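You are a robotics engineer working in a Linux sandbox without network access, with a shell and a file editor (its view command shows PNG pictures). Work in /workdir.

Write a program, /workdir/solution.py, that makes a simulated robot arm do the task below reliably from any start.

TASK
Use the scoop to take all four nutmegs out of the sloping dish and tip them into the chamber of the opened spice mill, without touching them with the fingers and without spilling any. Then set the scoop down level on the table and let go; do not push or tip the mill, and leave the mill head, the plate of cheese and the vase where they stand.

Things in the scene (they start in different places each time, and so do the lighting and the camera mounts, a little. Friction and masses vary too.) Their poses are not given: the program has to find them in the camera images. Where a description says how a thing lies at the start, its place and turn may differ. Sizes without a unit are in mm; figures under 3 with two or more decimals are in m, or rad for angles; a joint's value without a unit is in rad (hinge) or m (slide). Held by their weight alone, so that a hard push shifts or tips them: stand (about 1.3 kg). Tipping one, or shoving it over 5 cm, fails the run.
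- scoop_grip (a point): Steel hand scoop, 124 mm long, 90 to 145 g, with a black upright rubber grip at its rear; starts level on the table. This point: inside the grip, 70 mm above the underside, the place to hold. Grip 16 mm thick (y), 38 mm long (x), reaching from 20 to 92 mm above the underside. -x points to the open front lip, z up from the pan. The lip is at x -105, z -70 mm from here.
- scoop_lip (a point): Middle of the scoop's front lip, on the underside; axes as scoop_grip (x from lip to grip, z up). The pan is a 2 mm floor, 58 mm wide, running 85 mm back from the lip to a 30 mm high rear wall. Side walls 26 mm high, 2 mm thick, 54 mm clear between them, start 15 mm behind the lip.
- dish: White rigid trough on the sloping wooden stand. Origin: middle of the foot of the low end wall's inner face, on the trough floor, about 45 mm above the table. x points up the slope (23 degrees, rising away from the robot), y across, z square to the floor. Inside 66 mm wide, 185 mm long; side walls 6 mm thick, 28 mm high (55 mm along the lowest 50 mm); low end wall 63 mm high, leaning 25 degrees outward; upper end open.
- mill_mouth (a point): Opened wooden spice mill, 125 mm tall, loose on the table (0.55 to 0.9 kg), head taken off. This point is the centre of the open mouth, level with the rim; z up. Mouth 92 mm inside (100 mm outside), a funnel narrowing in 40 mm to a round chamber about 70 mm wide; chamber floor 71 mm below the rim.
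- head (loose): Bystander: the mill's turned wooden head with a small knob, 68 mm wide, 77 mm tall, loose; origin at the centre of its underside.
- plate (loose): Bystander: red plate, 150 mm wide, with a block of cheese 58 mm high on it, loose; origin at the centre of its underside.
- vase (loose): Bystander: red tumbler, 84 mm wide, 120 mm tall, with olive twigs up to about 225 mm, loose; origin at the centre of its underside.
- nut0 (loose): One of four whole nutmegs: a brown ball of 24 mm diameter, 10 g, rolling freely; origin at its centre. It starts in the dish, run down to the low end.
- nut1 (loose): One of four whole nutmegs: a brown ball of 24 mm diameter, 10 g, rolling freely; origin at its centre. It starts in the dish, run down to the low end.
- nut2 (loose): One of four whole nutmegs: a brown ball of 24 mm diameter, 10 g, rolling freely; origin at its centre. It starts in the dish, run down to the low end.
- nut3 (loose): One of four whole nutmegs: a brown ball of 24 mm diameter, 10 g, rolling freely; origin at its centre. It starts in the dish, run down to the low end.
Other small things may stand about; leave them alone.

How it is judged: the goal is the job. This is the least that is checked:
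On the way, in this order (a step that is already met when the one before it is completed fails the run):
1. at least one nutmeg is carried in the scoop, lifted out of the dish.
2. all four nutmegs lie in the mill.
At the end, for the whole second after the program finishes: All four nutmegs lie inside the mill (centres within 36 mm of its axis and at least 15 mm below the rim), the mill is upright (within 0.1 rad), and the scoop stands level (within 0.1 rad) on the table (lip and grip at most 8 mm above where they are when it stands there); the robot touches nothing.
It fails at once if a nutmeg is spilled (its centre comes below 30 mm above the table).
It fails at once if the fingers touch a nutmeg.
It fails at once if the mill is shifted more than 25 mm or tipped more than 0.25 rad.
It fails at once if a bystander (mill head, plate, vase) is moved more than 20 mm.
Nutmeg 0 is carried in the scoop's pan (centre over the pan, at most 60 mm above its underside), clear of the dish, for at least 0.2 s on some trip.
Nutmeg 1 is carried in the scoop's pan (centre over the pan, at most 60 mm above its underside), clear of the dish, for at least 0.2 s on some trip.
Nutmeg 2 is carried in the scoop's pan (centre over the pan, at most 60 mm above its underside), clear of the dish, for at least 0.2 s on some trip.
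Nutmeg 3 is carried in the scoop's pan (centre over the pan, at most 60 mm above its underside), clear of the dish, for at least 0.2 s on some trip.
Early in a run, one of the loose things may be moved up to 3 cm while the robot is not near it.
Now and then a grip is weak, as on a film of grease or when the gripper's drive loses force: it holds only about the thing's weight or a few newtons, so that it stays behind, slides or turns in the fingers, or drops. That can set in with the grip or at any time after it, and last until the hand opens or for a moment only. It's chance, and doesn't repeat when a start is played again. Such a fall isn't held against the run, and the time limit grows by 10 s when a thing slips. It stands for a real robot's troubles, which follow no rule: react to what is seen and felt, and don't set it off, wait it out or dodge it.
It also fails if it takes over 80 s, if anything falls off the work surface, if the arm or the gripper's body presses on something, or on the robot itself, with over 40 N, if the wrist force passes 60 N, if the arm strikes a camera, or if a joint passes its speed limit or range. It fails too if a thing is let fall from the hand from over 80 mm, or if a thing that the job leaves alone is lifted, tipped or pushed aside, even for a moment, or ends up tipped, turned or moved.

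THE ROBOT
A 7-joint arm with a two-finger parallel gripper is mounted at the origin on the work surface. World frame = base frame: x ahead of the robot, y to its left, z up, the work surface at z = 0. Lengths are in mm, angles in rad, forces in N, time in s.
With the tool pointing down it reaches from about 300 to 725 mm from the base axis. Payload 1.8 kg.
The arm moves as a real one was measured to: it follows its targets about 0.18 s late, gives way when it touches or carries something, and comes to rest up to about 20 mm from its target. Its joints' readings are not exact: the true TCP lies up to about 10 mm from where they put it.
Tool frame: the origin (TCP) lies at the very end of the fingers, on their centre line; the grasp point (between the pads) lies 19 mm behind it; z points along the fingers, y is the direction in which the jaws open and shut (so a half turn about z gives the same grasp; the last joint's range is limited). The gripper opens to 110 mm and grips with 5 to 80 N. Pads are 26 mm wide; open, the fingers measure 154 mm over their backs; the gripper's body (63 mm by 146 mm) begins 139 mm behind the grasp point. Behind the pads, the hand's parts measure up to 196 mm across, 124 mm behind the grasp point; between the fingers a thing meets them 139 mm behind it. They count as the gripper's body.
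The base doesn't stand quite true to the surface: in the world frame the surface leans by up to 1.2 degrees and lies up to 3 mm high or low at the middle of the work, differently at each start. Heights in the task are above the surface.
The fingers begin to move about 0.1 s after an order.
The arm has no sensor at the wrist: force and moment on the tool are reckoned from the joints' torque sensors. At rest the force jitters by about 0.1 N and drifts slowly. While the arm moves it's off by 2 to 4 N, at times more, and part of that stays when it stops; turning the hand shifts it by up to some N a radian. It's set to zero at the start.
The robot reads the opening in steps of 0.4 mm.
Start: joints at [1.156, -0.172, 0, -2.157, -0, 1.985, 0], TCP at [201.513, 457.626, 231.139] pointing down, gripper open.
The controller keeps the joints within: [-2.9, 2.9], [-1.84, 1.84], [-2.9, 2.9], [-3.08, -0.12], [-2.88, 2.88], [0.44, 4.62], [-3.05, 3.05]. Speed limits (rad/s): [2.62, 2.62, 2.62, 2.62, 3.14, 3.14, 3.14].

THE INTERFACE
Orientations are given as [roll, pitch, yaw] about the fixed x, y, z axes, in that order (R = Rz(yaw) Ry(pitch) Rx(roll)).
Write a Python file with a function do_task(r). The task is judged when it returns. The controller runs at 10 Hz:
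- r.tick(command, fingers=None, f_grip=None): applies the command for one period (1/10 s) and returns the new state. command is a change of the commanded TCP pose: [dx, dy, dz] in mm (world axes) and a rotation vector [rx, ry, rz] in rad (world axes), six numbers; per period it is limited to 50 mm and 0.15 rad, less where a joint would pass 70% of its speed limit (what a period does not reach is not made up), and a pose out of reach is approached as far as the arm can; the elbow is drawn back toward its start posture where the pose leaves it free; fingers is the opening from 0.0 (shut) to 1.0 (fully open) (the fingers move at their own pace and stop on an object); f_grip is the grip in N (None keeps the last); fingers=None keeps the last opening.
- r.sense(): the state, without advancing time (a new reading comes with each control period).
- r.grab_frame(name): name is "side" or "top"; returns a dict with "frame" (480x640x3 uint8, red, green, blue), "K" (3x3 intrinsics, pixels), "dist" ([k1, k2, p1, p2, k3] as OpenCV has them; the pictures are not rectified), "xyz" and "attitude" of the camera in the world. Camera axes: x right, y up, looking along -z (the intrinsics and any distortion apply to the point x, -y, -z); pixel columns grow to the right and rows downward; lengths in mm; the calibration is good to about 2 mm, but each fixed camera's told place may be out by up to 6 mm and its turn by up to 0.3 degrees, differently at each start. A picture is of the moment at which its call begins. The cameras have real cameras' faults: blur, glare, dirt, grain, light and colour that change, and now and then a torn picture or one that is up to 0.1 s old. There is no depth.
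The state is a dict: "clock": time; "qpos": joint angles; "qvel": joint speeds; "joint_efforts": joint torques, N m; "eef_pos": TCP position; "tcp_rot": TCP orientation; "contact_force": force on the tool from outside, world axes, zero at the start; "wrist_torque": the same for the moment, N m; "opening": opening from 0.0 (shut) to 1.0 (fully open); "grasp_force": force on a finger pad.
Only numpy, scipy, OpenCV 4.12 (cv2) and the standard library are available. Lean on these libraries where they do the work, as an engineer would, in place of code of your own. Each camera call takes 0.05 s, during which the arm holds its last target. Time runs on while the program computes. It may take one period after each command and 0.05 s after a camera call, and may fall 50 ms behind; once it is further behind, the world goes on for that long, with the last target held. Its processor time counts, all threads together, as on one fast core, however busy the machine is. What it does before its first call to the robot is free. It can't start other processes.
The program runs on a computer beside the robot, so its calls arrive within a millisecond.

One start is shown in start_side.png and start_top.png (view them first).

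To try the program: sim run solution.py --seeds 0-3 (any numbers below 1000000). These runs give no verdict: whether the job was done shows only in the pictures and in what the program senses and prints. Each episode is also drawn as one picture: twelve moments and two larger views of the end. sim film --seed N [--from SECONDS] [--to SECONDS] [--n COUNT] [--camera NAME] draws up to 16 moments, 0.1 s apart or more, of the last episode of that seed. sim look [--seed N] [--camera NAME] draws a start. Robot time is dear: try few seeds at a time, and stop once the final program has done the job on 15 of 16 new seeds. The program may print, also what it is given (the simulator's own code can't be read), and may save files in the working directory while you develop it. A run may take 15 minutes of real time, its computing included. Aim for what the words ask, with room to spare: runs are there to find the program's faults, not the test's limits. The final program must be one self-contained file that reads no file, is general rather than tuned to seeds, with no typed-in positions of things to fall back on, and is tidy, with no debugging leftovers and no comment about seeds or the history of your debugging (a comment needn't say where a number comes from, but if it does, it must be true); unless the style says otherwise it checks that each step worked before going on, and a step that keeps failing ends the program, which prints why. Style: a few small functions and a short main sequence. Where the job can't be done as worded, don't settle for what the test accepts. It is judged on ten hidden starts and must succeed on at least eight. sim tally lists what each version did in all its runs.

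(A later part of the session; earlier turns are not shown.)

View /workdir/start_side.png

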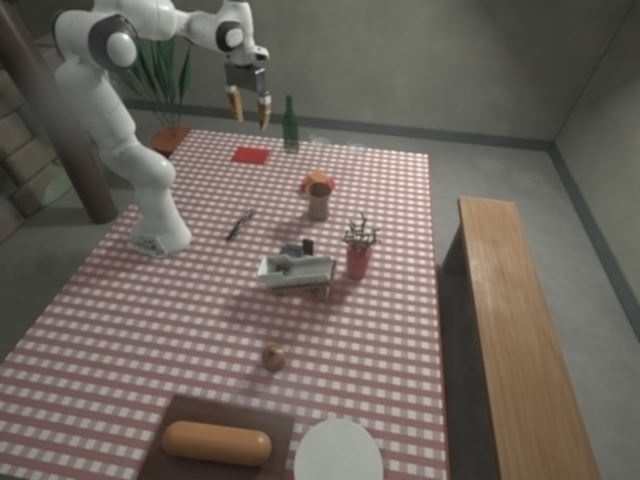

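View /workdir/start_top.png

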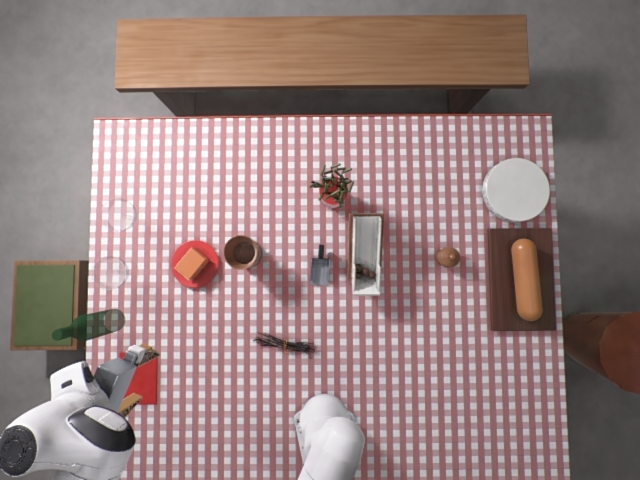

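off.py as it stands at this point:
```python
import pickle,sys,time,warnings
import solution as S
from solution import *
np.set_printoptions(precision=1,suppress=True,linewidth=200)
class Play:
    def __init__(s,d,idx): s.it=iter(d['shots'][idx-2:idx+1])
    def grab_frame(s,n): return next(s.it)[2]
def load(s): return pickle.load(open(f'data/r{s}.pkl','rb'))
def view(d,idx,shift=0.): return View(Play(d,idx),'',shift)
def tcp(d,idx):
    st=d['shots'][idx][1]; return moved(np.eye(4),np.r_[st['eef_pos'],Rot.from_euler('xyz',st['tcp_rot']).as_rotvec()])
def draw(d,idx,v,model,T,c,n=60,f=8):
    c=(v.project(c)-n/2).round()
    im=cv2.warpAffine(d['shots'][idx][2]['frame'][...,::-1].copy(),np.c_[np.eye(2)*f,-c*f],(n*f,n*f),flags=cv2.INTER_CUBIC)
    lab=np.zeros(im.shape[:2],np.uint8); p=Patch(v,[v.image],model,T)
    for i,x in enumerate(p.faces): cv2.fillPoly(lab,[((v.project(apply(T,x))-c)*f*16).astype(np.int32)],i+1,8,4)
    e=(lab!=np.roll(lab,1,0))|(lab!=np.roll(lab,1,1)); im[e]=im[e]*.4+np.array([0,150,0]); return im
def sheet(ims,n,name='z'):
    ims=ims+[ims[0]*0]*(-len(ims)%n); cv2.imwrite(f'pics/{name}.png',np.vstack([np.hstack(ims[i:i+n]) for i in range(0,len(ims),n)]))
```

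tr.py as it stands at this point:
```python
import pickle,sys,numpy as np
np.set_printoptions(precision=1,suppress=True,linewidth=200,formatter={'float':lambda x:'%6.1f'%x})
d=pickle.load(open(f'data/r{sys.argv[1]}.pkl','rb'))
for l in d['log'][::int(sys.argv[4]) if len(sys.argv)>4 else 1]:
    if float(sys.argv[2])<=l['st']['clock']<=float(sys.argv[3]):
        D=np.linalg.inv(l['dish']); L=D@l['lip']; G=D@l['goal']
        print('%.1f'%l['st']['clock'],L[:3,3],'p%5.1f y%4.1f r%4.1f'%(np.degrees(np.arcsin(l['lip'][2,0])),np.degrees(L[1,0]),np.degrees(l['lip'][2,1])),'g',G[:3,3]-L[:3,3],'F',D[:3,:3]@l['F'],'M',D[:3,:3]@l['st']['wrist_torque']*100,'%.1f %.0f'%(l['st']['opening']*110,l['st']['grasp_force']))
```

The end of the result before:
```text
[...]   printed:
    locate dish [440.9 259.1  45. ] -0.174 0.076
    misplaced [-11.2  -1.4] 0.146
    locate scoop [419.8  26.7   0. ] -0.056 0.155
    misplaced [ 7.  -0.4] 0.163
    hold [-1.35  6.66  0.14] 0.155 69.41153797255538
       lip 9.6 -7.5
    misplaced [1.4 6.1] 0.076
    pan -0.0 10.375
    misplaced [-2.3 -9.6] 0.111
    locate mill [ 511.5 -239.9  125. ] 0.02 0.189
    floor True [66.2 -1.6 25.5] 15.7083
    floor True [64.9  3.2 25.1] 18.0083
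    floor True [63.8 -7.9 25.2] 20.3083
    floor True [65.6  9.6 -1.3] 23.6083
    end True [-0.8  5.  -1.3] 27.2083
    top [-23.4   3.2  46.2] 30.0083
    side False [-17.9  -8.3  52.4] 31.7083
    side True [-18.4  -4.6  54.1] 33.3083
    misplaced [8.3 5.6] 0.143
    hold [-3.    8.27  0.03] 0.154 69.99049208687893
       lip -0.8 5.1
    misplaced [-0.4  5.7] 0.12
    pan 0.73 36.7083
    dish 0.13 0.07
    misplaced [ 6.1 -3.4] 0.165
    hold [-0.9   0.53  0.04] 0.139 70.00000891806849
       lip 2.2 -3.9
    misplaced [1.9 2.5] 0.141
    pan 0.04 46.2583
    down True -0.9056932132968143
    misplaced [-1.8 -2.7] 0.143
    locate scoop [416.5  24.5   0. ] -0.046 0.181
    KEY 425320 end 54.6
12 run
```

```bash
cd /workdir; cat > chk.py <<'E'
from off import *
import io,contextlib
ims=[]
for s in sys.argv[1:]:
    d=load(s);F=d['fits'];D=d['log'][0]['dish']
    tops=[i for i in range(2,len(d['shots']),3) if d['shots'][i][0]=='top']
    v0=view(d,2);first=d['shots'][2][2]['frame']
    def crop(i,c,n=40,f=6):
        v=view(d,i);c=(v.project(c)-n/2).round()
        im=cv2.warpAffine(d['shots'][i][2]['frame'][...,::-1].copy(),np.c_[np.eye(2)*f,-c*f],(n*f,n*f),flags=cv2.INTER_CUBIC).astype(np.float32)
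        im=np.clip((im-im.min())/(np.percentile(im,97)-im.min()),0,1)**.75*255;im=im.astype(np.uint8);cv2.putText(im,f"{s} t{d['shots'][i][1]['clock']:.0f}",(3,15),0,.55,(255,255,0),2);return im
    def shift(i,p,n):
        c=v0.project(p).round().astype(int);g=lambda v:cv2.resize(v.image[c[1]-n-8:c[1]+n+8,c[0]-n-8:c[0]+n+8],None,fx=4,fy=4,interpolation=cv2.INTER_CUBIC)
        a,b=g(v0)[32:-32,32:-32],g(view(d,i));at=cv2.minMaxLoc(cv2.matchTemplate(b,a,cv2.TM_CCOEFF_NORMED))[3];return (32-np.array(at[::-1]))*.73
    vant=[i for i in tops if abs(tcp(d,i)[0,0])<.2]
    show=[i for i in tops if .6<abs(tcp(d,i)[0,0])<.75 and i<(vant[0] if vant else 1e9)]
    mills=[f['T'] for f in F if abs(f['T'][2,3]-125)<.01]
    if not vant: continue
    with contextlib.redirect_stdout(io.StringIO()): M=locate(view(d,tops[-1]),'mill',mills[-1])
    print(s,'dish low',shift(vant[-1],apply(D,(-22,0,52)),15),'high',shift(vant[-1],apply(D,(175,0,14)),17),'mill',(M-mills[-1])[:2,3])
    ims+=[crop(show[-1],apply(SHOW,(45,0,0)),48,5),crop(vant[-1],apply(D,(10,0,20))),crop(tops[-1],mills[-1][:3,3],48,5),crop(tops[-1],apply(F[-1]['T'],(60,0,20)),60,4)]
sheet(ims,8)
E
python3 chk.py 0 1 2 3 4 5 7 8 9 10 11; python3 tr.py 0 19.8 27 2;  python3 tr.py 3 6.5 8.5 2 | cut -c78-; python3 tr.py 5 6.5 8.5 2| cut -c78-;  python3 tr.py 6 5.5 8.5 2
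```

View /workdir/pics/z.png

```text
0 dish low [-18.2  -1.5] high [-19.7   0.7] mill [0. 0.]
1 dish low [0. 0.] high [0. 0.] mill [0. 0.]
2 dish low [ 0.7 -0.7] high [0. 0.] mill [ 0.2 -0.2]
3 dish low [-7.3  1.5] high [-13.1   1.5] mill [-0.1  1.1]
4 dish low [0.7 0. ] high [0. 0.] mill [-0.  0.]
5 dish low [-4.4  1.5] high [-6.6  0. ] mill [-0.2  0.1]
7 dish low [-9.5  2.9] high [-13.9   1.5] mill [0.1 0.3]
8 dish low [ 0.  -1.5] high [-0.7 -0.7] mill [-0.  0.]
9 dish low [-8.8  0.7] high [-10.2   0. ] mill [-0.6 -0.7]
10 dish low [0.7 0. ] high [0. 0.] mill [-0.1  0.1]
11 dish low [-1.5 -4.4] high [-1.5 -1.5] mill [-0.1 -0.3]
19.9 [   6.7   -3.2    1.3] p 27.4 y 0.1 r-0.0 g [ -26.6    0.8   -2.7] F [   7.4   -0.6    0.4] M [ -58.2 -180.1  -32.0] 13.7 70
20.1 [   6.5   -2.9    1.4] p 27.2 y-0.3 r 0.2 g [ -21.4    0.6   -5.3] F [   7.6   -0.5   -0.6] M [ -87.9 -216.7  -20.4] 13.7 70
20.3 [   5.0   -2.5    4.7] p 25.5 y-1.0 r 1.2 g [ -19.4    0.1   -3.5] F [   4.7   -1.2   -1.5] M [ -56.8 -117.3  -28.1] 13.7 70
20.5 [   1.5   -3.3   12.3] p 22.6 y-0.4 r 0.5 g [ -17.1    1.0   -6.8] F [   4.8   -1.2   -2.1] M [ -68.6 -110.3  -29.8] 13.7 70
20.7 [   0.3   -3.3   14.9] p 19.7 y-0.0 r-0.1 g [ -17.5    1.0   -5.3] F [   4.2   -1.2   -1.4] M [ -78.5 -112.6  -13.0] 13.7 70
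20.9 [   0.1   -3.8   14.5] p 16.7 y-0.2 r 0.1 g [ -18.7    1.4   -0.7] F [   3.1   -1.6   -1.3] M [ -69.8  -99.2  -10.7] 13.7 70
21.1 [  -1.4   -3.8   16.9] p 14.3 y-0.1 r 0.0 g [ -19.5    1.4    0.7] F [   4.2   -2.0   -3.5] M [ -86.8 -172.8    1.2] 13.7 70
21.3 [  -5.3   -3.3   20.8] p 11.8 y 0.0 r-0.2 g [ -18.4    0.9    0.4] F [   3.0   -0.4   -5.9] M [ -46.9 -195.4   -3.2] 13.7 70
21.5 [ -11.0   -2.3   24.4] p  8.8 y-0.1 r-0.1 g [ -16.4   -0.1   -0.1] F [   2.8   -0.1   -6.7] M [ -44.0 -210.5   -4.4] 13.7 70
21.7 [ -12.6   -2.5   27.1] p  6.5 y 0.1 r-0.1 g [ -18.8    0.1    0.2] F [   3.5   -1.2   -6.0] M [ -62.8 -253.8   11.4] 13.7 70
21.9 [ -17.2   -3.3   31.5] p  3.9 y 0.0 r-0.2 g [ -17.6    0.9   -1.0] F [   4.6   -1.7   -6.1] M [ -72.2 -271.4    4.2] 13.7 70
22.1 [ -19.4   -3.4   35.0] p  1.3 y 0.0 r-0.2 g [ -18.3    1.0   -1.0] F [   4.8   -2.0   -3.7] M [ -93.8 -281.1   32.0] 13.7 70
22.3 [ -20.8   -3.7   38.3] p -1.3 y 0.1 r-0.2 g [ -18.8    1.3   -0.4] F [   5.1   -1.9   -3.8] M [ -93.6 -300.9   38.4] 13.7 70
22.5 [ -21.8   -3.9   41.6] p -3.8 y 0.0 r-0.2 g [ -17.7    1.5   -1.2] F [   5.8   -2.3   -3.3] M [-106.9 -321.6   49.7] 13.7 70
22.7 [ -21.5   -4.1   43.8] p -5.3 y 0.0 r-0.3 g [ -15.5    1.2   -2.2] F [   4.9   -3.8   -3.5] M [-139.0 -314.3   71.5] 13.7 70
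22.9 [ -21.5   -4.9   44.7] p -5.8 y 0.7 r-0.2 g [ -13.7   -3.0   -2.3] F [   4.5   -2.2   -3.9] M [-113.8 -312.8   16.9] 13.7 70
23.1 [ -21.7   -4.9   45.0] p -5.9 y 1.2 r 0.1 g [ -12.1   -7.9   -1.9] F [   3.9   -2.6   -5.2] M [ -88.1 -317.6    6.1] 13.7 70
23.3 [ -21.9   -5.6   45.3] p -5.9 y 1.9 r 0.3 g [ -11.8  -12.1   -2.1] F [   1.7   -0.5   -5.5] M [ -48.4 -268.7  -27.4] 13.7 70
23.5 [ -22.2   -6.3   45.4] p -6.0 y 2.2 r 0.3 g [ -12.5  -16.0   -2.7] F [   2.5   -0.1   -4.6] M [ -38.2 -269.9  -35.1] 13.7 70
23.7 [ -22.2   -6.4   45.3] p -6.0 y 2.2 r 0.3 g [ -12.3  -20.0   -2.6] F [   3.0    0.2   -3.7] M [ -16.6 -272.3  -47.8] 13.7 70
23.9 [ -22.4   -6.7   45.4] p -6.0 y 2.2 r 0.3 g [ -11.7  -23.3   -2.4] F [   3.2    1.3   -4.9] M [  18.7 -295.8  -58.9] 13.7 70
24.1 [ -23.4   -8.2   46.0] p -6.1 y 2.5 r 0.3 g [ -10.6  -24.4   -3.0] F [   3.5    1.8   -7.0] M [  32.0 -328.0  -58.4] 13.7 70
24.3 [ -24.9   -9.9   46.9] p -6.1 y 2.5 r 0.3 g [  -9.0  -25.0   -3.8] F [   4.3    2.0   -6.8] M [  43.7 -332.5  -57.3] 13.7 70
24.5 [ -26.4  -12.0   47.8] p -6.2 y 2.4 r 0.2 g [  -6.9  -25.3   -4.5] F [   3.3    2.2   -5.8] M [  44.9 -299.3  -59.6] 13.7 70
24.7 [ -27.6  -14.0   48.6] p -6.3 y 2.2 r 0.2 g [  -5.6  -24.8   -5.2] F [   2.7    3.2   -5.1] M [  59.5 -276.9  -68.1] 13.7 70
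24.9 [ -28.4  -15.4   49.1] p -6.4 y 2.1 r 0.2 g [  -5.0  -24.8   -5.8] F [   2.2    2.8   -4.9] M [  35.8 -239.6  -60.7] 13.7 70
25.1 [ -33.0  -17.1   50.2] p -6.7 y 1.3 r-0.1 g [  -0.8  -18.1   -7.1] F [   1.1    3.6   -4.3] M [  55.9 -163.9  -93.7] 13.7 70
25.3 [ -33.7  -16.9   49.9] p -6.5 y 0.4 r-0.1 g [  -1.4  -13.2   -7.4] F [   1.0    4.2   -2.8] M [  83.1 -132.1  -82.4] 13.7 70
25.5 [ -34.1  -15.2   48.9] p -6.3 y-0.6 r-0.1 g [  -1.2   -9.9   -6.5] F [   2.3    2.5   -1.6] M [  39.3 -126.4  -41.9] 13.7 70
25.7 [ -34.0  -14.3   48.7] p -6.3 y-1.0 r-0.1 g [  -0.3   -5.8   -5.9] F [   2.6    0.3   -0.8] M [ -22.3 -128.8    3.1] 13.7 70
25.9 [ -33.9  -13.5   48.7] p -6.2 y-1.4 r-0.2 g [   0.9   -2.7   -5.2] F [   2.2   -0.9   -0.0] M [ -60.7 -108.5   32.9] 13.7 70
26.1 [ -33.7  -12.5   48.6] p -6.2 y-1.9 r-0.2 g [   2.1   -0.5   -4.4] F [   2.0   -1.2    0.8] M [ -61.8  -83.6   30.6] 13.7 70
26.3 [ -33.5  -12.0   48.5] p -6.2 y-2.1 r-0.2 g [   3.1    1.9   -3.8] F [   1.2   -1.8    0.5] M [ -84.3  -61.2   41.4] 13.7 70
26.5 [ -33.5  -11.8   48.4] p -6.2 y-2.1 r-0.2 g [   2.8   -0.6   -2.7] F [   0.8   -2.7    0.9] M [-110.2  -47.2   54.2] 13.7 70
26.7 [ -33.4  -11.7   48.5] p -6.2 y-2.1 r-0.2 g [   5.2   -2.0    1.6] F [   0.5   -2.9    0.1] M [-113.4  -57.1   51.8] 13.7 70
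26.9 [ -32.4  -10.3   48.2] p -6.1 y-1.9 r-0.2 g [   6.5   -3.3    8.1] F [  -2.2   -4.3    0.8] M [-155.9   14.3   61.5] 13.7 70
0.3   -0.0    0.2] M [  -1.6   -3.2    1.6] 70.1 0
1.2   -1.6   -0.2] M [ -14.7    9.8    2.4] 70.1 0
0.6   -2.4   -0.3] M [ -17.4    4.9   -4.6] 70.1 0
0.5   -1.3   -1.9] M [ -10.2   -5.5   -3.4] 70.1 0
2.0   -1.4   -1.8] M [ -13.2   12.6    2.3] 70.1 0
0.8   -2.0   -1.5] M [ -18.3    4.6    1.4] 70.1 0
0.5   -1.1   -1.7] M [  -8.1    3.8   -5.4] 44.2 0
0.4   -0.7   -1.9] M [  -5.6   -7.2   -1.0] 13.7 69
0.6   -1.4   -1.7] M [  -1.9   -0.4   -6.7] 15.1 18
0.8   -2.5   -1.3] M [ -41.6    7.7   10.8] 15.1 18
2.7   -0.4   -0.0] M [  -8.6  -61.9  -27.3] 70.1 0
3.2   -1.4    0.8] M [ -23.6  -58.5   -7.4] 70.1 0
2.3    1.2   -0.7] M [  12.6  -69.0  -46.8] 70.1 0
1.5   -0.9   -1.3] M [ -27.9  -61.4    4.1] 70.1 0
1.2   -1.4   -1.1] M [ -32.3  -50.4    9.5] 70.1 0
1.9   -1.1   -1.2] M [ -37.9  -77.4    6.5] 70.1 0
1.2   -1.2   -1.2] M [ -51.1  -53.2   26.7] 13.0 69
1.9    0.3   -1.3] M [   0.5  -69.0  -30.9] 11.6 29
2.0   -0.5   -0.1] M [  -9.1  -43.8  -21.2] 0.4 0
2.9   -0.9   -0.8] M [ -35.8  -86.1    0.8] 26.3 0
5.5 [ -13.1 -280.4  111.9] p 12.2 y-4.7 r 2.0 g [  -6.6  -19.9  -41.6] F [   2.6   -3.7    2.6] M [ -56.8   24.7   53.7] 44.2 0
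5.7 [ -13.7 -301.5   72.6] p  3.4 y-6.0 r-0.8 g [  -7.6   -2.0  -10.9] F [   2.6   -2.9   -0.3] M [ -38.8   -3.3   51.9] 44.2 0
5.9 [ -25.7 -303.6   37.8] p -0.5 y-6.3 r-1.8 g [  -6.9    0.1   -2.7] F [   1.8   -2.9   -0.6] M [ -24.7  -14.8   69.7] 44.2 0
6.1 [ -36.3 -305.6   28.4] p -1.8 y-6.5 r-1.2 g [   1.1    2.1    0.7] F [   0.9   -1.9    0.5] M [ -15.7   -4.9   52.5] 44.2 0
6.3 [ -33.0 -308.1   26.2] p -1.2 y-6.4 r-0.6 g [  -2.7    4.6    1.6] F [   1.2   -2.1   -0.2] M [ -12.6  -21.0   41.6] 44.2 0
6.5 [ -31.7 -303.7   24.5] p -0.6 y-6.1 r-0.2 g [  -7.6    0.3   -5.2] F [  -0.3   -3.3   -0.1] M [ -20.2  -11.5   50.0] 44.2 0
6.7 [ -38.2 -300.6   17.8] p -0.2 y-5.9 r 0.0 g [  -6.8   -2.9  -11.8] F [   2.3   -1.7   -0.2] M [  -7.9  -31.0   61.1] 44.2 0
6.9 [ -45.3 -301.9   10.0] p  0.1 y-6.3 r 0.2 g [  -5.7   -1.5  -18.3] F [   2.4    1.0    5.4] M [  63.2   11.6   17.8] 43.8 3
7.1 [ -47.3 -299.3    0.8] p  0.3 y-6.0 r 0.3 g [  -8.5   -4.1  -20.5] F [   2.3   -0.3    4.8] M [  27.7   10.8   35.9] 43.8 2
7.3 [ -51.3 -296.0  -12.4] p  0.2 y-5.7 r 0.2 g [  -6.0   -7.4  -10.7] F [   4.9    4.6   11.4] M [  84.8   32.6   -0.7] 43.8 6
7.5 [ -52.0 -292.8  -16.6] p  0.2 y-5.6 r 0.5 g [  -5.4  -10.7   -6.5] F [   5.0    5.2   10.8] M [ 128.1   24.1   -4.0] 49.8 6
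7.7 [ -51.8 -292.2  -16.8] p  0.2 y-5.8 r 0.6 g [  -5.5  -11.3   -6.3] F [   6.0    6.3   12.0] M [ 141.0   13.5  -10.5] 49.8 6
7.9 [ -51.3 -290.9  -17.0] p  0.3 y-6.2 r 0.7 g [   3.8   -1.2   10.5] F [   5.6    3.9    8.4] M [ 100.2  -17.4   11.2] 49.8 5
8.1 [ -50.0 -292.8  -16.4] p  0.4 y-6.2 r 0.3 g [  13.5    0.7   35.6] F [   1.3    1.4    1.8] M [  68.7   -2.2   17.0] 50.1 2
8.3 [ -47.0 -300.9   -2.0] p -0.2 y-6.2 r-0.3 g [  24.6    8.8   54.6] F [  -0.3   -0.8   -2.2] M [  34.5  -21.5   23.0] 50.1 1
```

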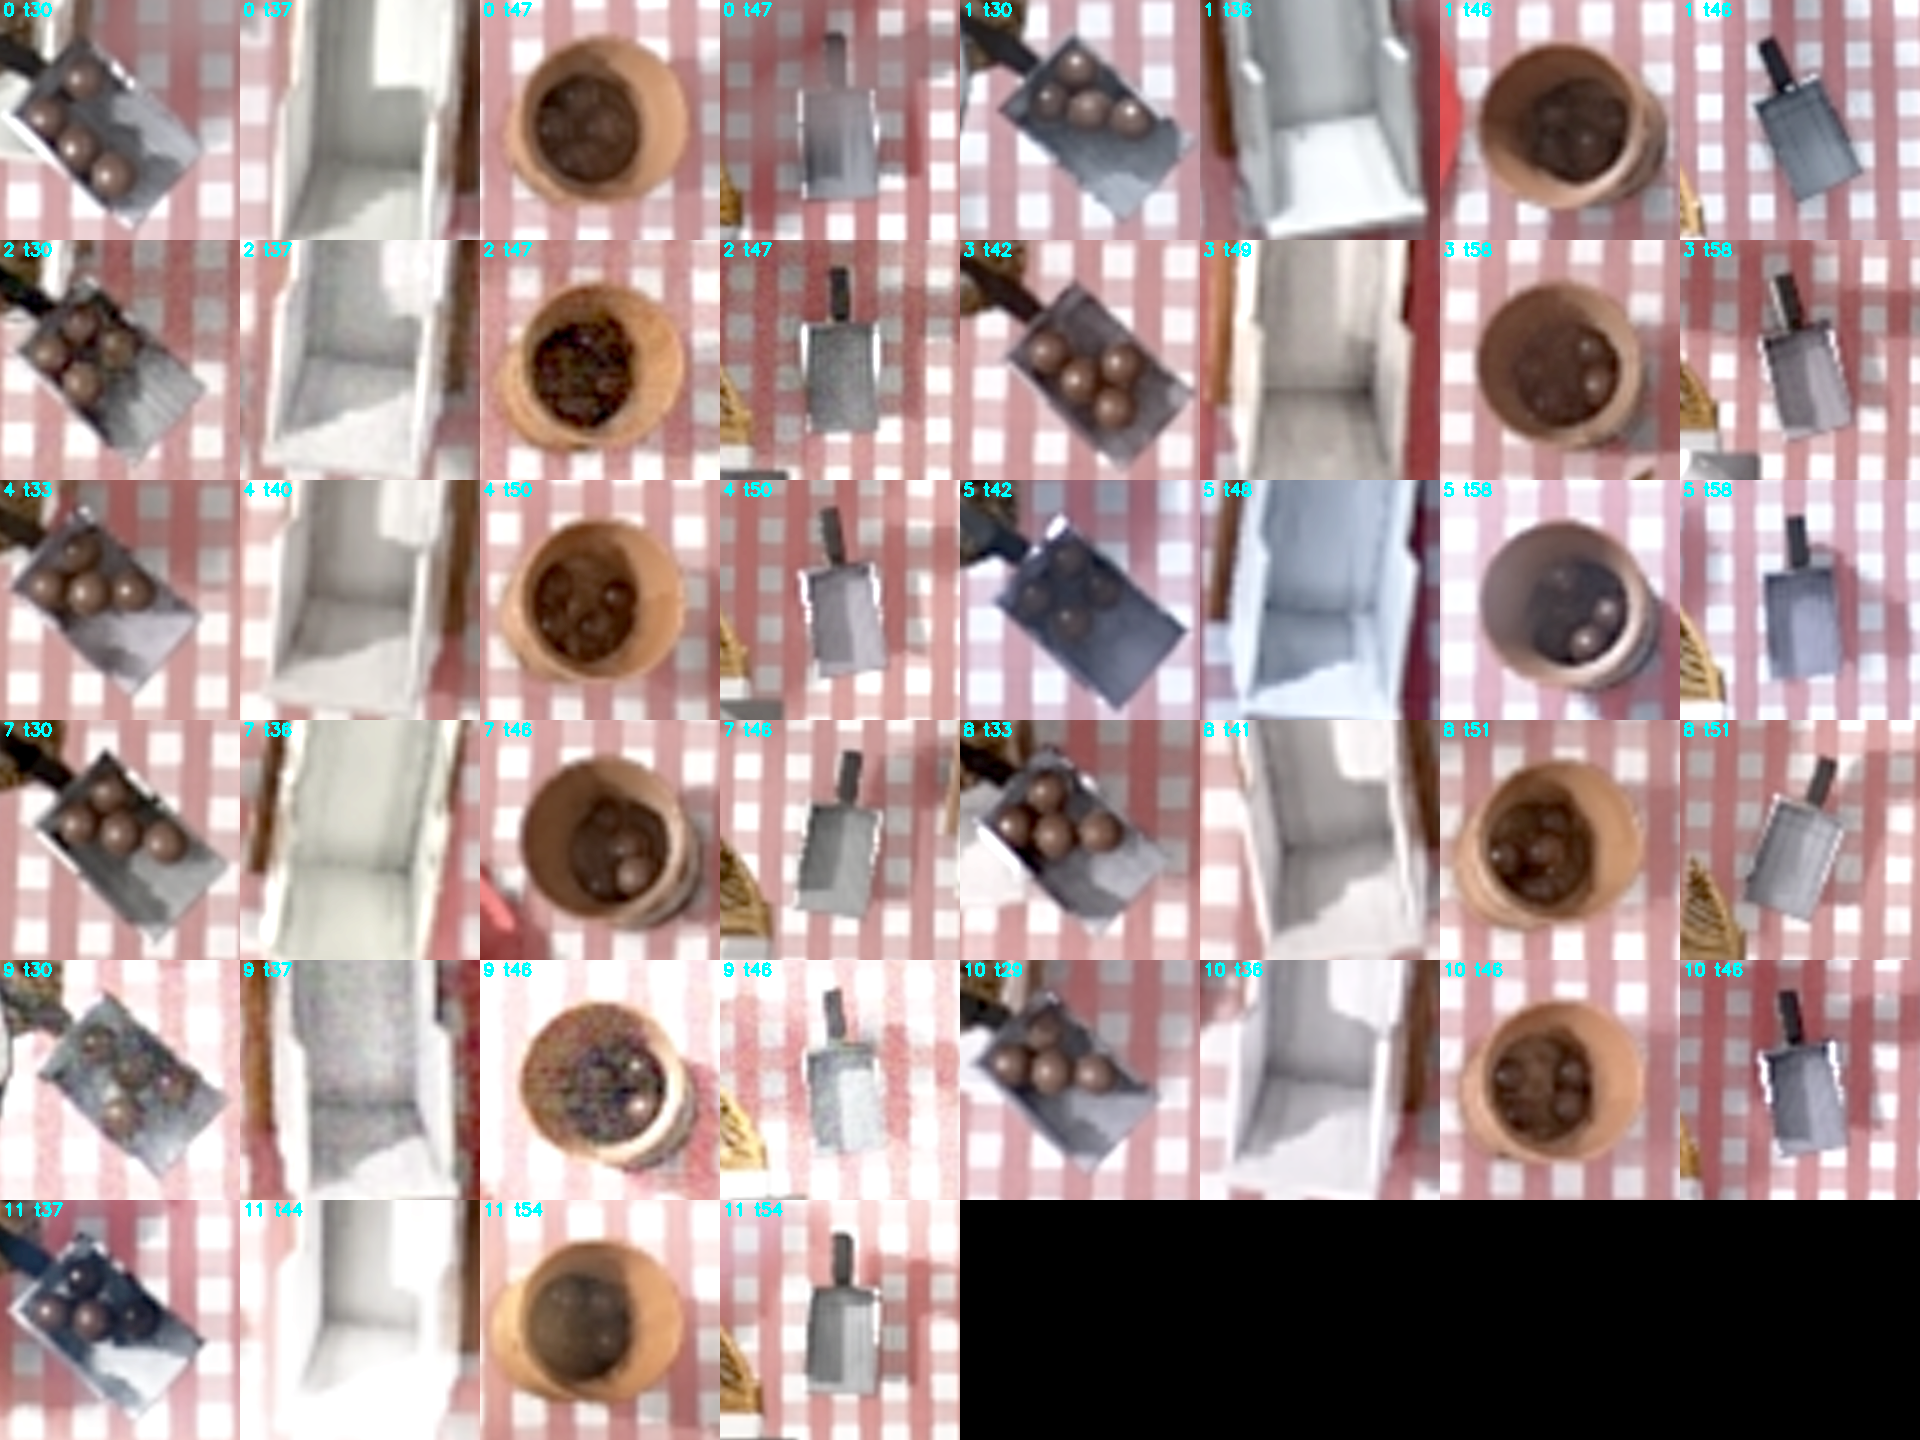

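```bash
cd /workdir; python3 tr.py 3 32.4 37 2| cut -c1-112; echo; python3 tr.py 7 20.4 25 2| cut -c1-112; echo; python3 tr.py 9 20.4 25 2| cut -c1-112; echo; python3 tr.py 2 20 24 2| cut -c1-112; python3 -c "
from off import *
print(load(5)['shots'][8][1]['clock'])"
```

```text
32.5 [   8.0   -1.1   -1.0] p 27.6 y 0.0 r-0.2 g [ -29.7    1.4   -1.8] F [   3.5   -1.1    1.9] M [  -6.7  -32.
32.7 [   7.7   -1.0   -0.7] p 27.6 y 0.0 r-0.2 g [ -33.6    1.3   -2.8] F [   4.5   -1.5    2.1] M [ -18.3  -68.
32.9 [   7.6   -1.0   -0.8] p 27.6 y 0.0 r-0.2 g [ -37.0    1.3   -2.9] F [   5.3   -1.6    2.5] M [ -18.2  -95.
33.1 [   7.4   -0.9   -0.7] p 27.6 y 0.0 r-0.2 g [ -39.6    1.2   -3.0] F [   5.9   -1.7    2.8] M [ -34.5 -112.
33.3 [   7.3   -0.9   -0.6] p 27.6 y 0.0 r-0.2 g [ -33.9    1.2  -13.5] F [   6.3   -1.4    2.7] M [ -29.7 -126.
33.5 [   6.5   -2.2    1.1] p 26.7 y 0.8 r-1.1 g [ -31.5    2.5   -9.5] F [   6.2   -1.2   -0.1] M [ -11.7 -179.
33.7 [   1.6    0.6    5.3] p 24.1 y 0.8 r-1.0 g [ -26.7   -0.5   -8.9] F [   4.2   -1.1   -2.4] M [ -38.1 -107.
33.9 [  -5.7    2.0    8.6] p 20.6 y 0.3 r-0.0 g [ -21.2   -1.8   -8.2] F [   4.8   -0.6   -1.5] M [ -10.6 -125.
34.1 [  -6.3    1.6   10.4] p 18.0 y 0.1 r 0.2 g [ -21.9   -1.4   -5.7] F [   3.5    0.3    0.1] M [  19.2  -92.
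34.3 [  -7.1    1.2   13.8] p 15.7 y 0.3 r-0.1 g [ -22.4   -1.1   -5.0] F [   3.1    0.2    0.6] M [   4.6 -123.
34.5 [  -7.9    0.5   17.3] p 13.2 y 0.5 r-0.1 g [ -23.4   -0.3   -4.4] F [   4.9   -0.2   -1.2] M [ -19.1 -162.
34.7 [  -8.4    0.2   21.4] p 10.3 y 0.1 r 0.3 g [ -24.4   -0.0   -4.3] F [   4.0   -0.4   -0.1] M [   6.4 -171.
34.9 [  -8.3   -0.0   24.8] p  7.9 y-0.0 r 0.2 g [ -25.5    0.2   -3.3] F [   4.4   -0.6   -0.2] M [  -3.8 -214.
35.1 [  -8.5   -0.3   28.3] p  5.5 y 0.0 r 0.1 g [ -26.5    0.5   -2.5] F [   5.0   -0.9   -0.8] M [ -19.4 -267.
35.3 [  -8.4   -0.5   32.0] p  2.9 y 0.0 r 0.1 g [ -26.9    0.6   -1.5] F [   5.0   -1.4    0.1] M [ -29.4 -295.
35.5 [ -24.4    2.2   41.3] p -1.9 y 0.1 r 0.6 g [ -11.3   -2.1   -6.1] F [   7.6   -1.3    0.2] M [ -14.6 -249.
35.7 [ -25.8    1.7   43.5] p -4.1 y-0.0 r 0.4 g [  -9.7   -1.5   -3.3] F [   4.1   -0.7    1.2] M [   0.2 -112.
35.9 [ -25.7    1.6   42.6] p -5.5 y-0.1 r 0.3 g [  -7.1   -1.4   -1.2] F [   3.2    0.2    1.5] M [   8.5  -73.
36.1 [ -26.3    0.7   44.7] p -6.3 y 0.1 r 0.3 g [  -4.8   -2.5   -2.6] F [   1.3   -0.5   -0.5] M [  -3.1  -78.
36.3 [ -26.7   -0.9   46.0] p -6.6 y 0.5 r-0.1 g [  -4.3   -5.3   -3.8] F [  -0.7    0.1    0.3] M [   3.7  -43.
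36.5 [ -26.7   -1.3   46.0] p -6.6 y 0.8 r-0.1 g [  -5.1   -8.6   -4.2] F [  -0.6    0.9    0.5] M [  24.3  -41.
36.7 [ -26.7   -2.5   46.1] p -6.6 y 1.3 r-0.0 g [  -5.6  -10.5   -4.5] F [   0.3    2.0    0.4] M [  61.6  -51.
36.9 [ -26.8   -3.3   46.1] p -6.6 y 1.6 r 0.0 g [  -5.5  -11.9   -4.5] F [   0.7    2.6    0.3] M [  89.0  -58.

20.6 [   3.2    0.2   -1.1] p 27.2 y 0.1 r-0.1 g [ -25.7    0.4    0.1] F [   4.5    1.8    2.7] M [  36.8  -12.
20.8 [   2.7   -0.4   -0.7] p 27.6 y-0.2 r-0.1 g [ -28.5    1.0   -0.7] F [   5.5    1.7    1.2] M [  28.9  -75.
21.0 [   2.7   -0.5   -0.6] p 27.6 y-0.1 r-0.2 g [ -30.9    1.1   -2.0] F [   5.9    2.3    1.2] M [  42.2  -86.
21.2 [   2.6   -0.4   -0.7] p 27.6 y-0.1 r-0.2 g [ -33.2    1.2   -3.2] F [   6.0    1.8    1.6] M [  30.6  -98.
21.4 [   2.6   -0.7   -0.6] p 27.5 y 0.1 r-0.3 g [ -27.6    1.4   -8.1] F [   6.8    2.0    1.4] M [  58.1 -124.
21.6 [   0.6   -0.3    2.9] p 25.9 y 1.2 r-0.7 g [ -25.1    1.0   -6.5] F [   5.1    0.6   -3.3] M [ -29.8 -102.
21.8 [  -7.9    1.0    7.4] p 22.2 y 0.6 r 0.1 g [ -18.4   -0.3   -7.0] F [   4.4    0.8   -3.7] M [ -19.5  -73.
22.0 [  -9.7    0.9    8.2] p 19.3 y 0.2 r 0.2 g [ -18.8   -0.2   -3.9] F [   4.5    0.3   -1.6] M [ -25.1  -66.
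22.2 [ -10.5    0.5   11.5] p 17.0 y 0.3 r-0.1 g [ -19.7    0.2   -3.2] F [   2.3    0.2   -1.7] M [ -31.4  -79.
22.4 [ -11.2    0.1   15.2] p 14.7 y 0.5 r 0.0 g [ -22.0    0.6   -3.4] F [   4.1   -0.2   -1.0] M [ -31.5 -140.
22.6 [ -12.8   -1.0   19.6] p 11.7 y 0.4 r 0.0 g [ -21.9    1.7   -3.7] F [   4.5    0.6    0.2] M [ -34.3 -141.
22.8 [ -12.7   -1.1   23.3] p  9.0 y 0.1 r 0.0 g [ -22.9    1.8   -3.0] F [   5.2   -0.4   -1.3] M [ -67.7 -166.
23.0 [ -12.8   -1.3   26.8] p  6.7 y 0.1 r-0.0 g [ -23.7    2.0   -2.0] F [   5.0   -1.7   -0.8] M [ -83.6 -197.
23.2 [ -15.1   -0.1   31.7] p  3.8 y 0.0 r 0.1 g [ -22.4    0.8   -2.5] F [   5.8   -0.6   -1.4] M [ -71.3 -208.
23.4 [ -16.2    0.2   35.6] p  1.1 y 0.0 r 0.1 g [ -22.1    0.5   -1.9] F [   4.7   -1.1   -1.2] M [ -82.0 -219.
23.6 [ -31.9    4.2   45.1] p -3.4 y-0.1 r 0.6 g [  -8.5   -3.5   -7.6] F [   0.1    1.7   -1.1] M [ -17.9  -14.
23.8 [ -33.3    4.1   45.8] p -5.4 y-0.2 r 0.5 g [  -8.4   -3.4   -6.5] F [   5.5    2.0    2.4] M [  10.5  -45.
24.0 [ -32.5    3.3   45.3] p -6.2 y-0.1 r 0.3 g [  -4.7   -2.4   -3.8] F [   1.3    2.3    1.1] M [  13.2   -5.
24.2 [ -32.5    1.5   46.0] p -6.6 y 0.3 r-0.0 g [  -4.5   -3.2   -4.4] F [   1.1    0.8    0.9] M [ -33.4   -3.
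24.4 [ -32.4    0.5   46.1] p -6.6 y 0.7 r-0.3 g [  -4.0   -5.2   -4.3] F [   0.6    1.5    1.4] M [ -22.6    5.
24.6 [ -32.4   -0.2   46.1] p -6.6 y 1.1 r-0.3 g [  -3.6   -7.3   -4.1] F [   0.4    1.9    1.7] M [  -3.5   19.
24.8 [ -32.4   -0.7   46.1] p -6.6 y 1.3 r-0.3 g [  -3.1   -5.5   -3.9] F [   0.2    3.4    2.2] M [  37.7   29.
25.0 [ -32.5   -0.2   46.0] p -6.5 y 0.3 r 0.3 g [  -2.2   -1.0   -3.4] F [   3.0    3.1    0.7] M [  46.7  -67.

20.5 [   3.2    0.1    1.6] p 27.0 y 0.1 r-0.1 g [ -22.8    0.5    2.3] F [   1.4   -0.4    2.8] M [  -0.1   47.
20.7 [   2.7   -0.2    1.8] p 27.4 y 0.1 r-0.2 g [ -28.0    0.7    2.0] F [   4.5    0.2    1.5] M [  -4.7  -26.
20.9 [   2.4   -0.2    2.3] p 27.6 y 0.1 r-0.2 g [ -31.1    0.8    0.5] F [   5.5   -0.6    1.4] M [  -9.1  -65.
21.1 [   2.3   -0.2    2.2] p 27.6 y 0.1 r-0.2 g [ -33.5    0.8   -0.5] F [   6.1   -0.7    1.6] M [ -14.3  -83.
21.3 [   2.0   -0.7    2.5] p 27.4 y 0.3 r-0.4 g [ -26.7    1.3   -7.9] F [   7.9    0.5    1.3] M [  45.8 -187.
21.5 [  -0.4   -0.5    5.6] p 25.6 y 0.7 r-1.2 g [ -22.9    1.1   -5.6] F [   5.1    0.1   -2.4] M [ -18.9 -109.
21.7 [  -6.8    3.0    9.2] p 22.3 y 0.6 r-0.6 g [ -18.4   -2.4   -5.2] F [   3.0   -0.1   -1.9] M [ -29.9  -69.
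21.9 [  -8.7    3.1   10.8] p 19.5 y 0.2 r 0.2 g [ -19.0   -2.6   -3.1] F [   3.2    1.2   -1.9] M [  19.9 -105.
22.1 [  -9.8    3.0   14.5] p 17.0 y 0.0 r 0.3 g [ -20.3   -2.2   -3.2] F [   2.9    2.4   -0.6] M [  63.7 -139.
22.3 [ -10.5    2.6   18.1] p 14.7 y 0.2 r-0.1 g [ -21.7   -1.6   -2.9] F [   2.8    1.5   -1.5] M [  48.3 -185.
22.5 [ -11.8    0.9   22.3] p 11.9 y 0.3 r-0.0 g [ -22.9    0.1   -3.3] F [   4.7    2.0   -0.0] M [  32.9 -195.
22.7 [ -12.0    1.1   26.1] p  9.3 y-0.1 r 0.3 g [ -23.6   -0.1   -2.7] F [   4.7    0.5    0.7] M [  28.1 -207.
22.9 [ -11.9    1.0   29.7] p  6.8 y-0.0 r 0.1 g [ -24.3   -0.0   -1.7] F [   4.0    0.7    0.8] M [   8.3 -245.
23.1 [ -11.8    0.9   33.4] p  4.2 y 0.0 r 0.0 g [ -25.5    0.1   -1.1] F [   5.0    0.8    0.5] M [  -2.7 -295.
23.3 [ -19.4    2.1   40.4] p  0.5 y 0.2 r 0.4 g [ -18.3   -1.0   -3.4] F [   1.3    0.7    0.8] M [   8.9  -24.
23.5 [ -27.4    1.8   45.3] p -2.7 y-0.0 r 0.5 g [ -12.5   -0.8   -4.5] F [   4.6    1.5    1.4] M [  24.9 -143.
23.7 [ -27.8    1.5   46.4] p -4.5 y-0.0 r 0.1 g [ -10.5   -0.5   -2.4] F [   3.3    0.4    2.3] M [  19.5 -120.
23.9 [ -28.6    1.2   48.2] p -5.8 y 0.1 r 0.2 g [  -7.6   -0.1   -3.3] F [   2.4    0.7    2.4] M [  32.0 -111.
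24.1 [ -29.0    1.0   49.1] p -6.5 y 0.2 r 0.3 g [  -5.5   -3.6   -3.3] F [   1.3    0.4    1.8] M [  35.3  -82.
24.3 [ -28.9    0.7   49.4] p -6.6 y 0.5 r 0.1 g [  -5.1   -6.5   -3.3] F [   0.1    1.9    1.2] M [  65.0  -69.
24.5 [ -28.9    0.3   49.4] p -6.6 y 0.7 r 0.1 g [  -4.9   -4.9   -3.3] F [   0.5    3.1    1.3] M [  85.2  -55.
24.7 [ -29.3    0.7   49.7] p -6.6 y-0.4 r 0.1 g [  -3.4   -0.3   -3.1] F [   3.1    3.5    1.1] M [  93.0 -144.
24.9 [ -29.3    1.4   49.8] p -6.5 y-1.0 r-0.0 g [  -1.2    4.1   -2.2] F [   1.7    2.3    0.7] M [  35.0 -121.

20.1 [   3.0   -1.2    3.1] p 27.2 y 0.1 r-0.0 g [ -24.8    0.6    1.0] F [   3.7   -1.2   -0.2] M [ -11.2  -38.
20.3 [   2.7   -1.2    3.2] p 27.5 y 0.1 r-0.0 g [ -28.8    0.5   -1.6] F [   4.7   -1.4   -0.7] M [ -23.0 -104.
20.5 [   2.6   -1.2    3.2] p 27.5 y 0.1 r-0.0 g [ -31.9    0.5   -4.3] F [   5.9   -1.4   -0.2] M [ -29.7 -133.
20.7 [   2.6   -1.2    3.1] p 27.5 y 0.0 r 0.0 g [ -29.1    0.5  -11.1] F [   6.3   -1.4    0.6] M [ -26.0 -140.
20.9 [   2.0   -0.6    4.2] p 26.7 y-0.7 r 0.8 g [ -27.8   -0.2   -7.0] F [   5.8   -1.8    0.4] M [ -53.9 -128.
21.1 [  -0.3   -1.7    9.2] p 24.4 y-0.7 r 1.1 g [ -25.5    0.9   -7.2] F [   5.3    0.3   -0.6] M [ -12.4 -110.
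21.3 [  -2.7   -0.5   14.7] p 21.5 y-0.4 r 0.3 g [ -23.8   -0.3   -8.2] F [   4.3   -0.9    0.6] M [ -27.0 -107.
21.5 [  -3.4    0.0   16.3] p 18.5 y-0.2 r 0.1 g [ -23.9   -0.9   -5.2] F [   4.8   -1.2    1.4] M [ -17.7 -107.
21.7 [  -4.0   -0.5   17.2] p 15.5 y-0.3 r 0.3 g [ -23.9   -0.3   -1.6] F [   4.9   -0.7    1.1] M [  -2.1 -107.
21.9 [  -6.9   -0.7   23.1] p 12.9 y-0.2 r-0.1 g [ -21.5   -0.1   -2.8] F [   4.5   -2.3   -0.1] M [  11.0 -104.
22.1 [ -10.5   -0.9   30.7] p 10.2 y-0.0 r-0.3 g [ -18.9   -0.0   -6.1] F [   4.5   -1.5   -0.6] M [   3.8  -95.
22.3 [ -12.1   -1.2   33.3] p  7.5 y-0.0 r-0.1 g [ -18.6    0.3   -4.3] F [   4.5   -0.2    1.3] M [ -13.5 -105.
22.5 [ -12.8   -1.5   34.3] p  4.9 y-0.1 r-0.2 g [ -18.4    0.6   -0.7] F [   3.5   -2.8    0.8] M [ -20.4 -127.
22.7 [ -15.3   -2.0   39.2] p  2.1 y-0.0 r-0.5 g [ -17.5    0.5   -1.5] F [   3.6   -1.8    0.4] M [ -31.2 -130.
22.9 [ -18.2   -2.3   44.4] p -0.5 y 0.0 r-0.3 g [ -16.1    0.8   -2.6] F [   4.1   -1.5    0.5] M [ -32.3 -131.
23.1 [ -20.3   -2.5   48.0] p -3.0 y-0.0 r-0.2 g [ -15.1    1.1   -1.9] F [   4.0   -1.4    1.6] M [ -39.8 -136.
23.3 [ -21.5   -2.8   50.5] p -5.4 y-0.0 r-0.4 g [ -11.3    1.3   -3.1] F [   2.7   -1.6    2.3] M [ -56.3 -103.
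23.5 [ -21.7   -3.0   51.1] p -6.2 y 0.1 r-0.4 g [  -9.1   -0.9   -2.9] F [   1.6   -2.7    1.3] M [ -59.9 -107.
23.7 [ -21.6   -5.4   51.3] p -6.3 y 1.7 r-0.2 g [  -8.3   -3.5   -2.5] F [   1.6   -1.2    1.0] M [ -34.8 -102.
23.9 [ -21.5   -6.1   51.4] p -6.4 y 2.1 r 0.0 g [  -7.8   -7.8   -2.3] F [   1.4   -0.5    2.2] M [  -7.1  -71.
4.1917
```

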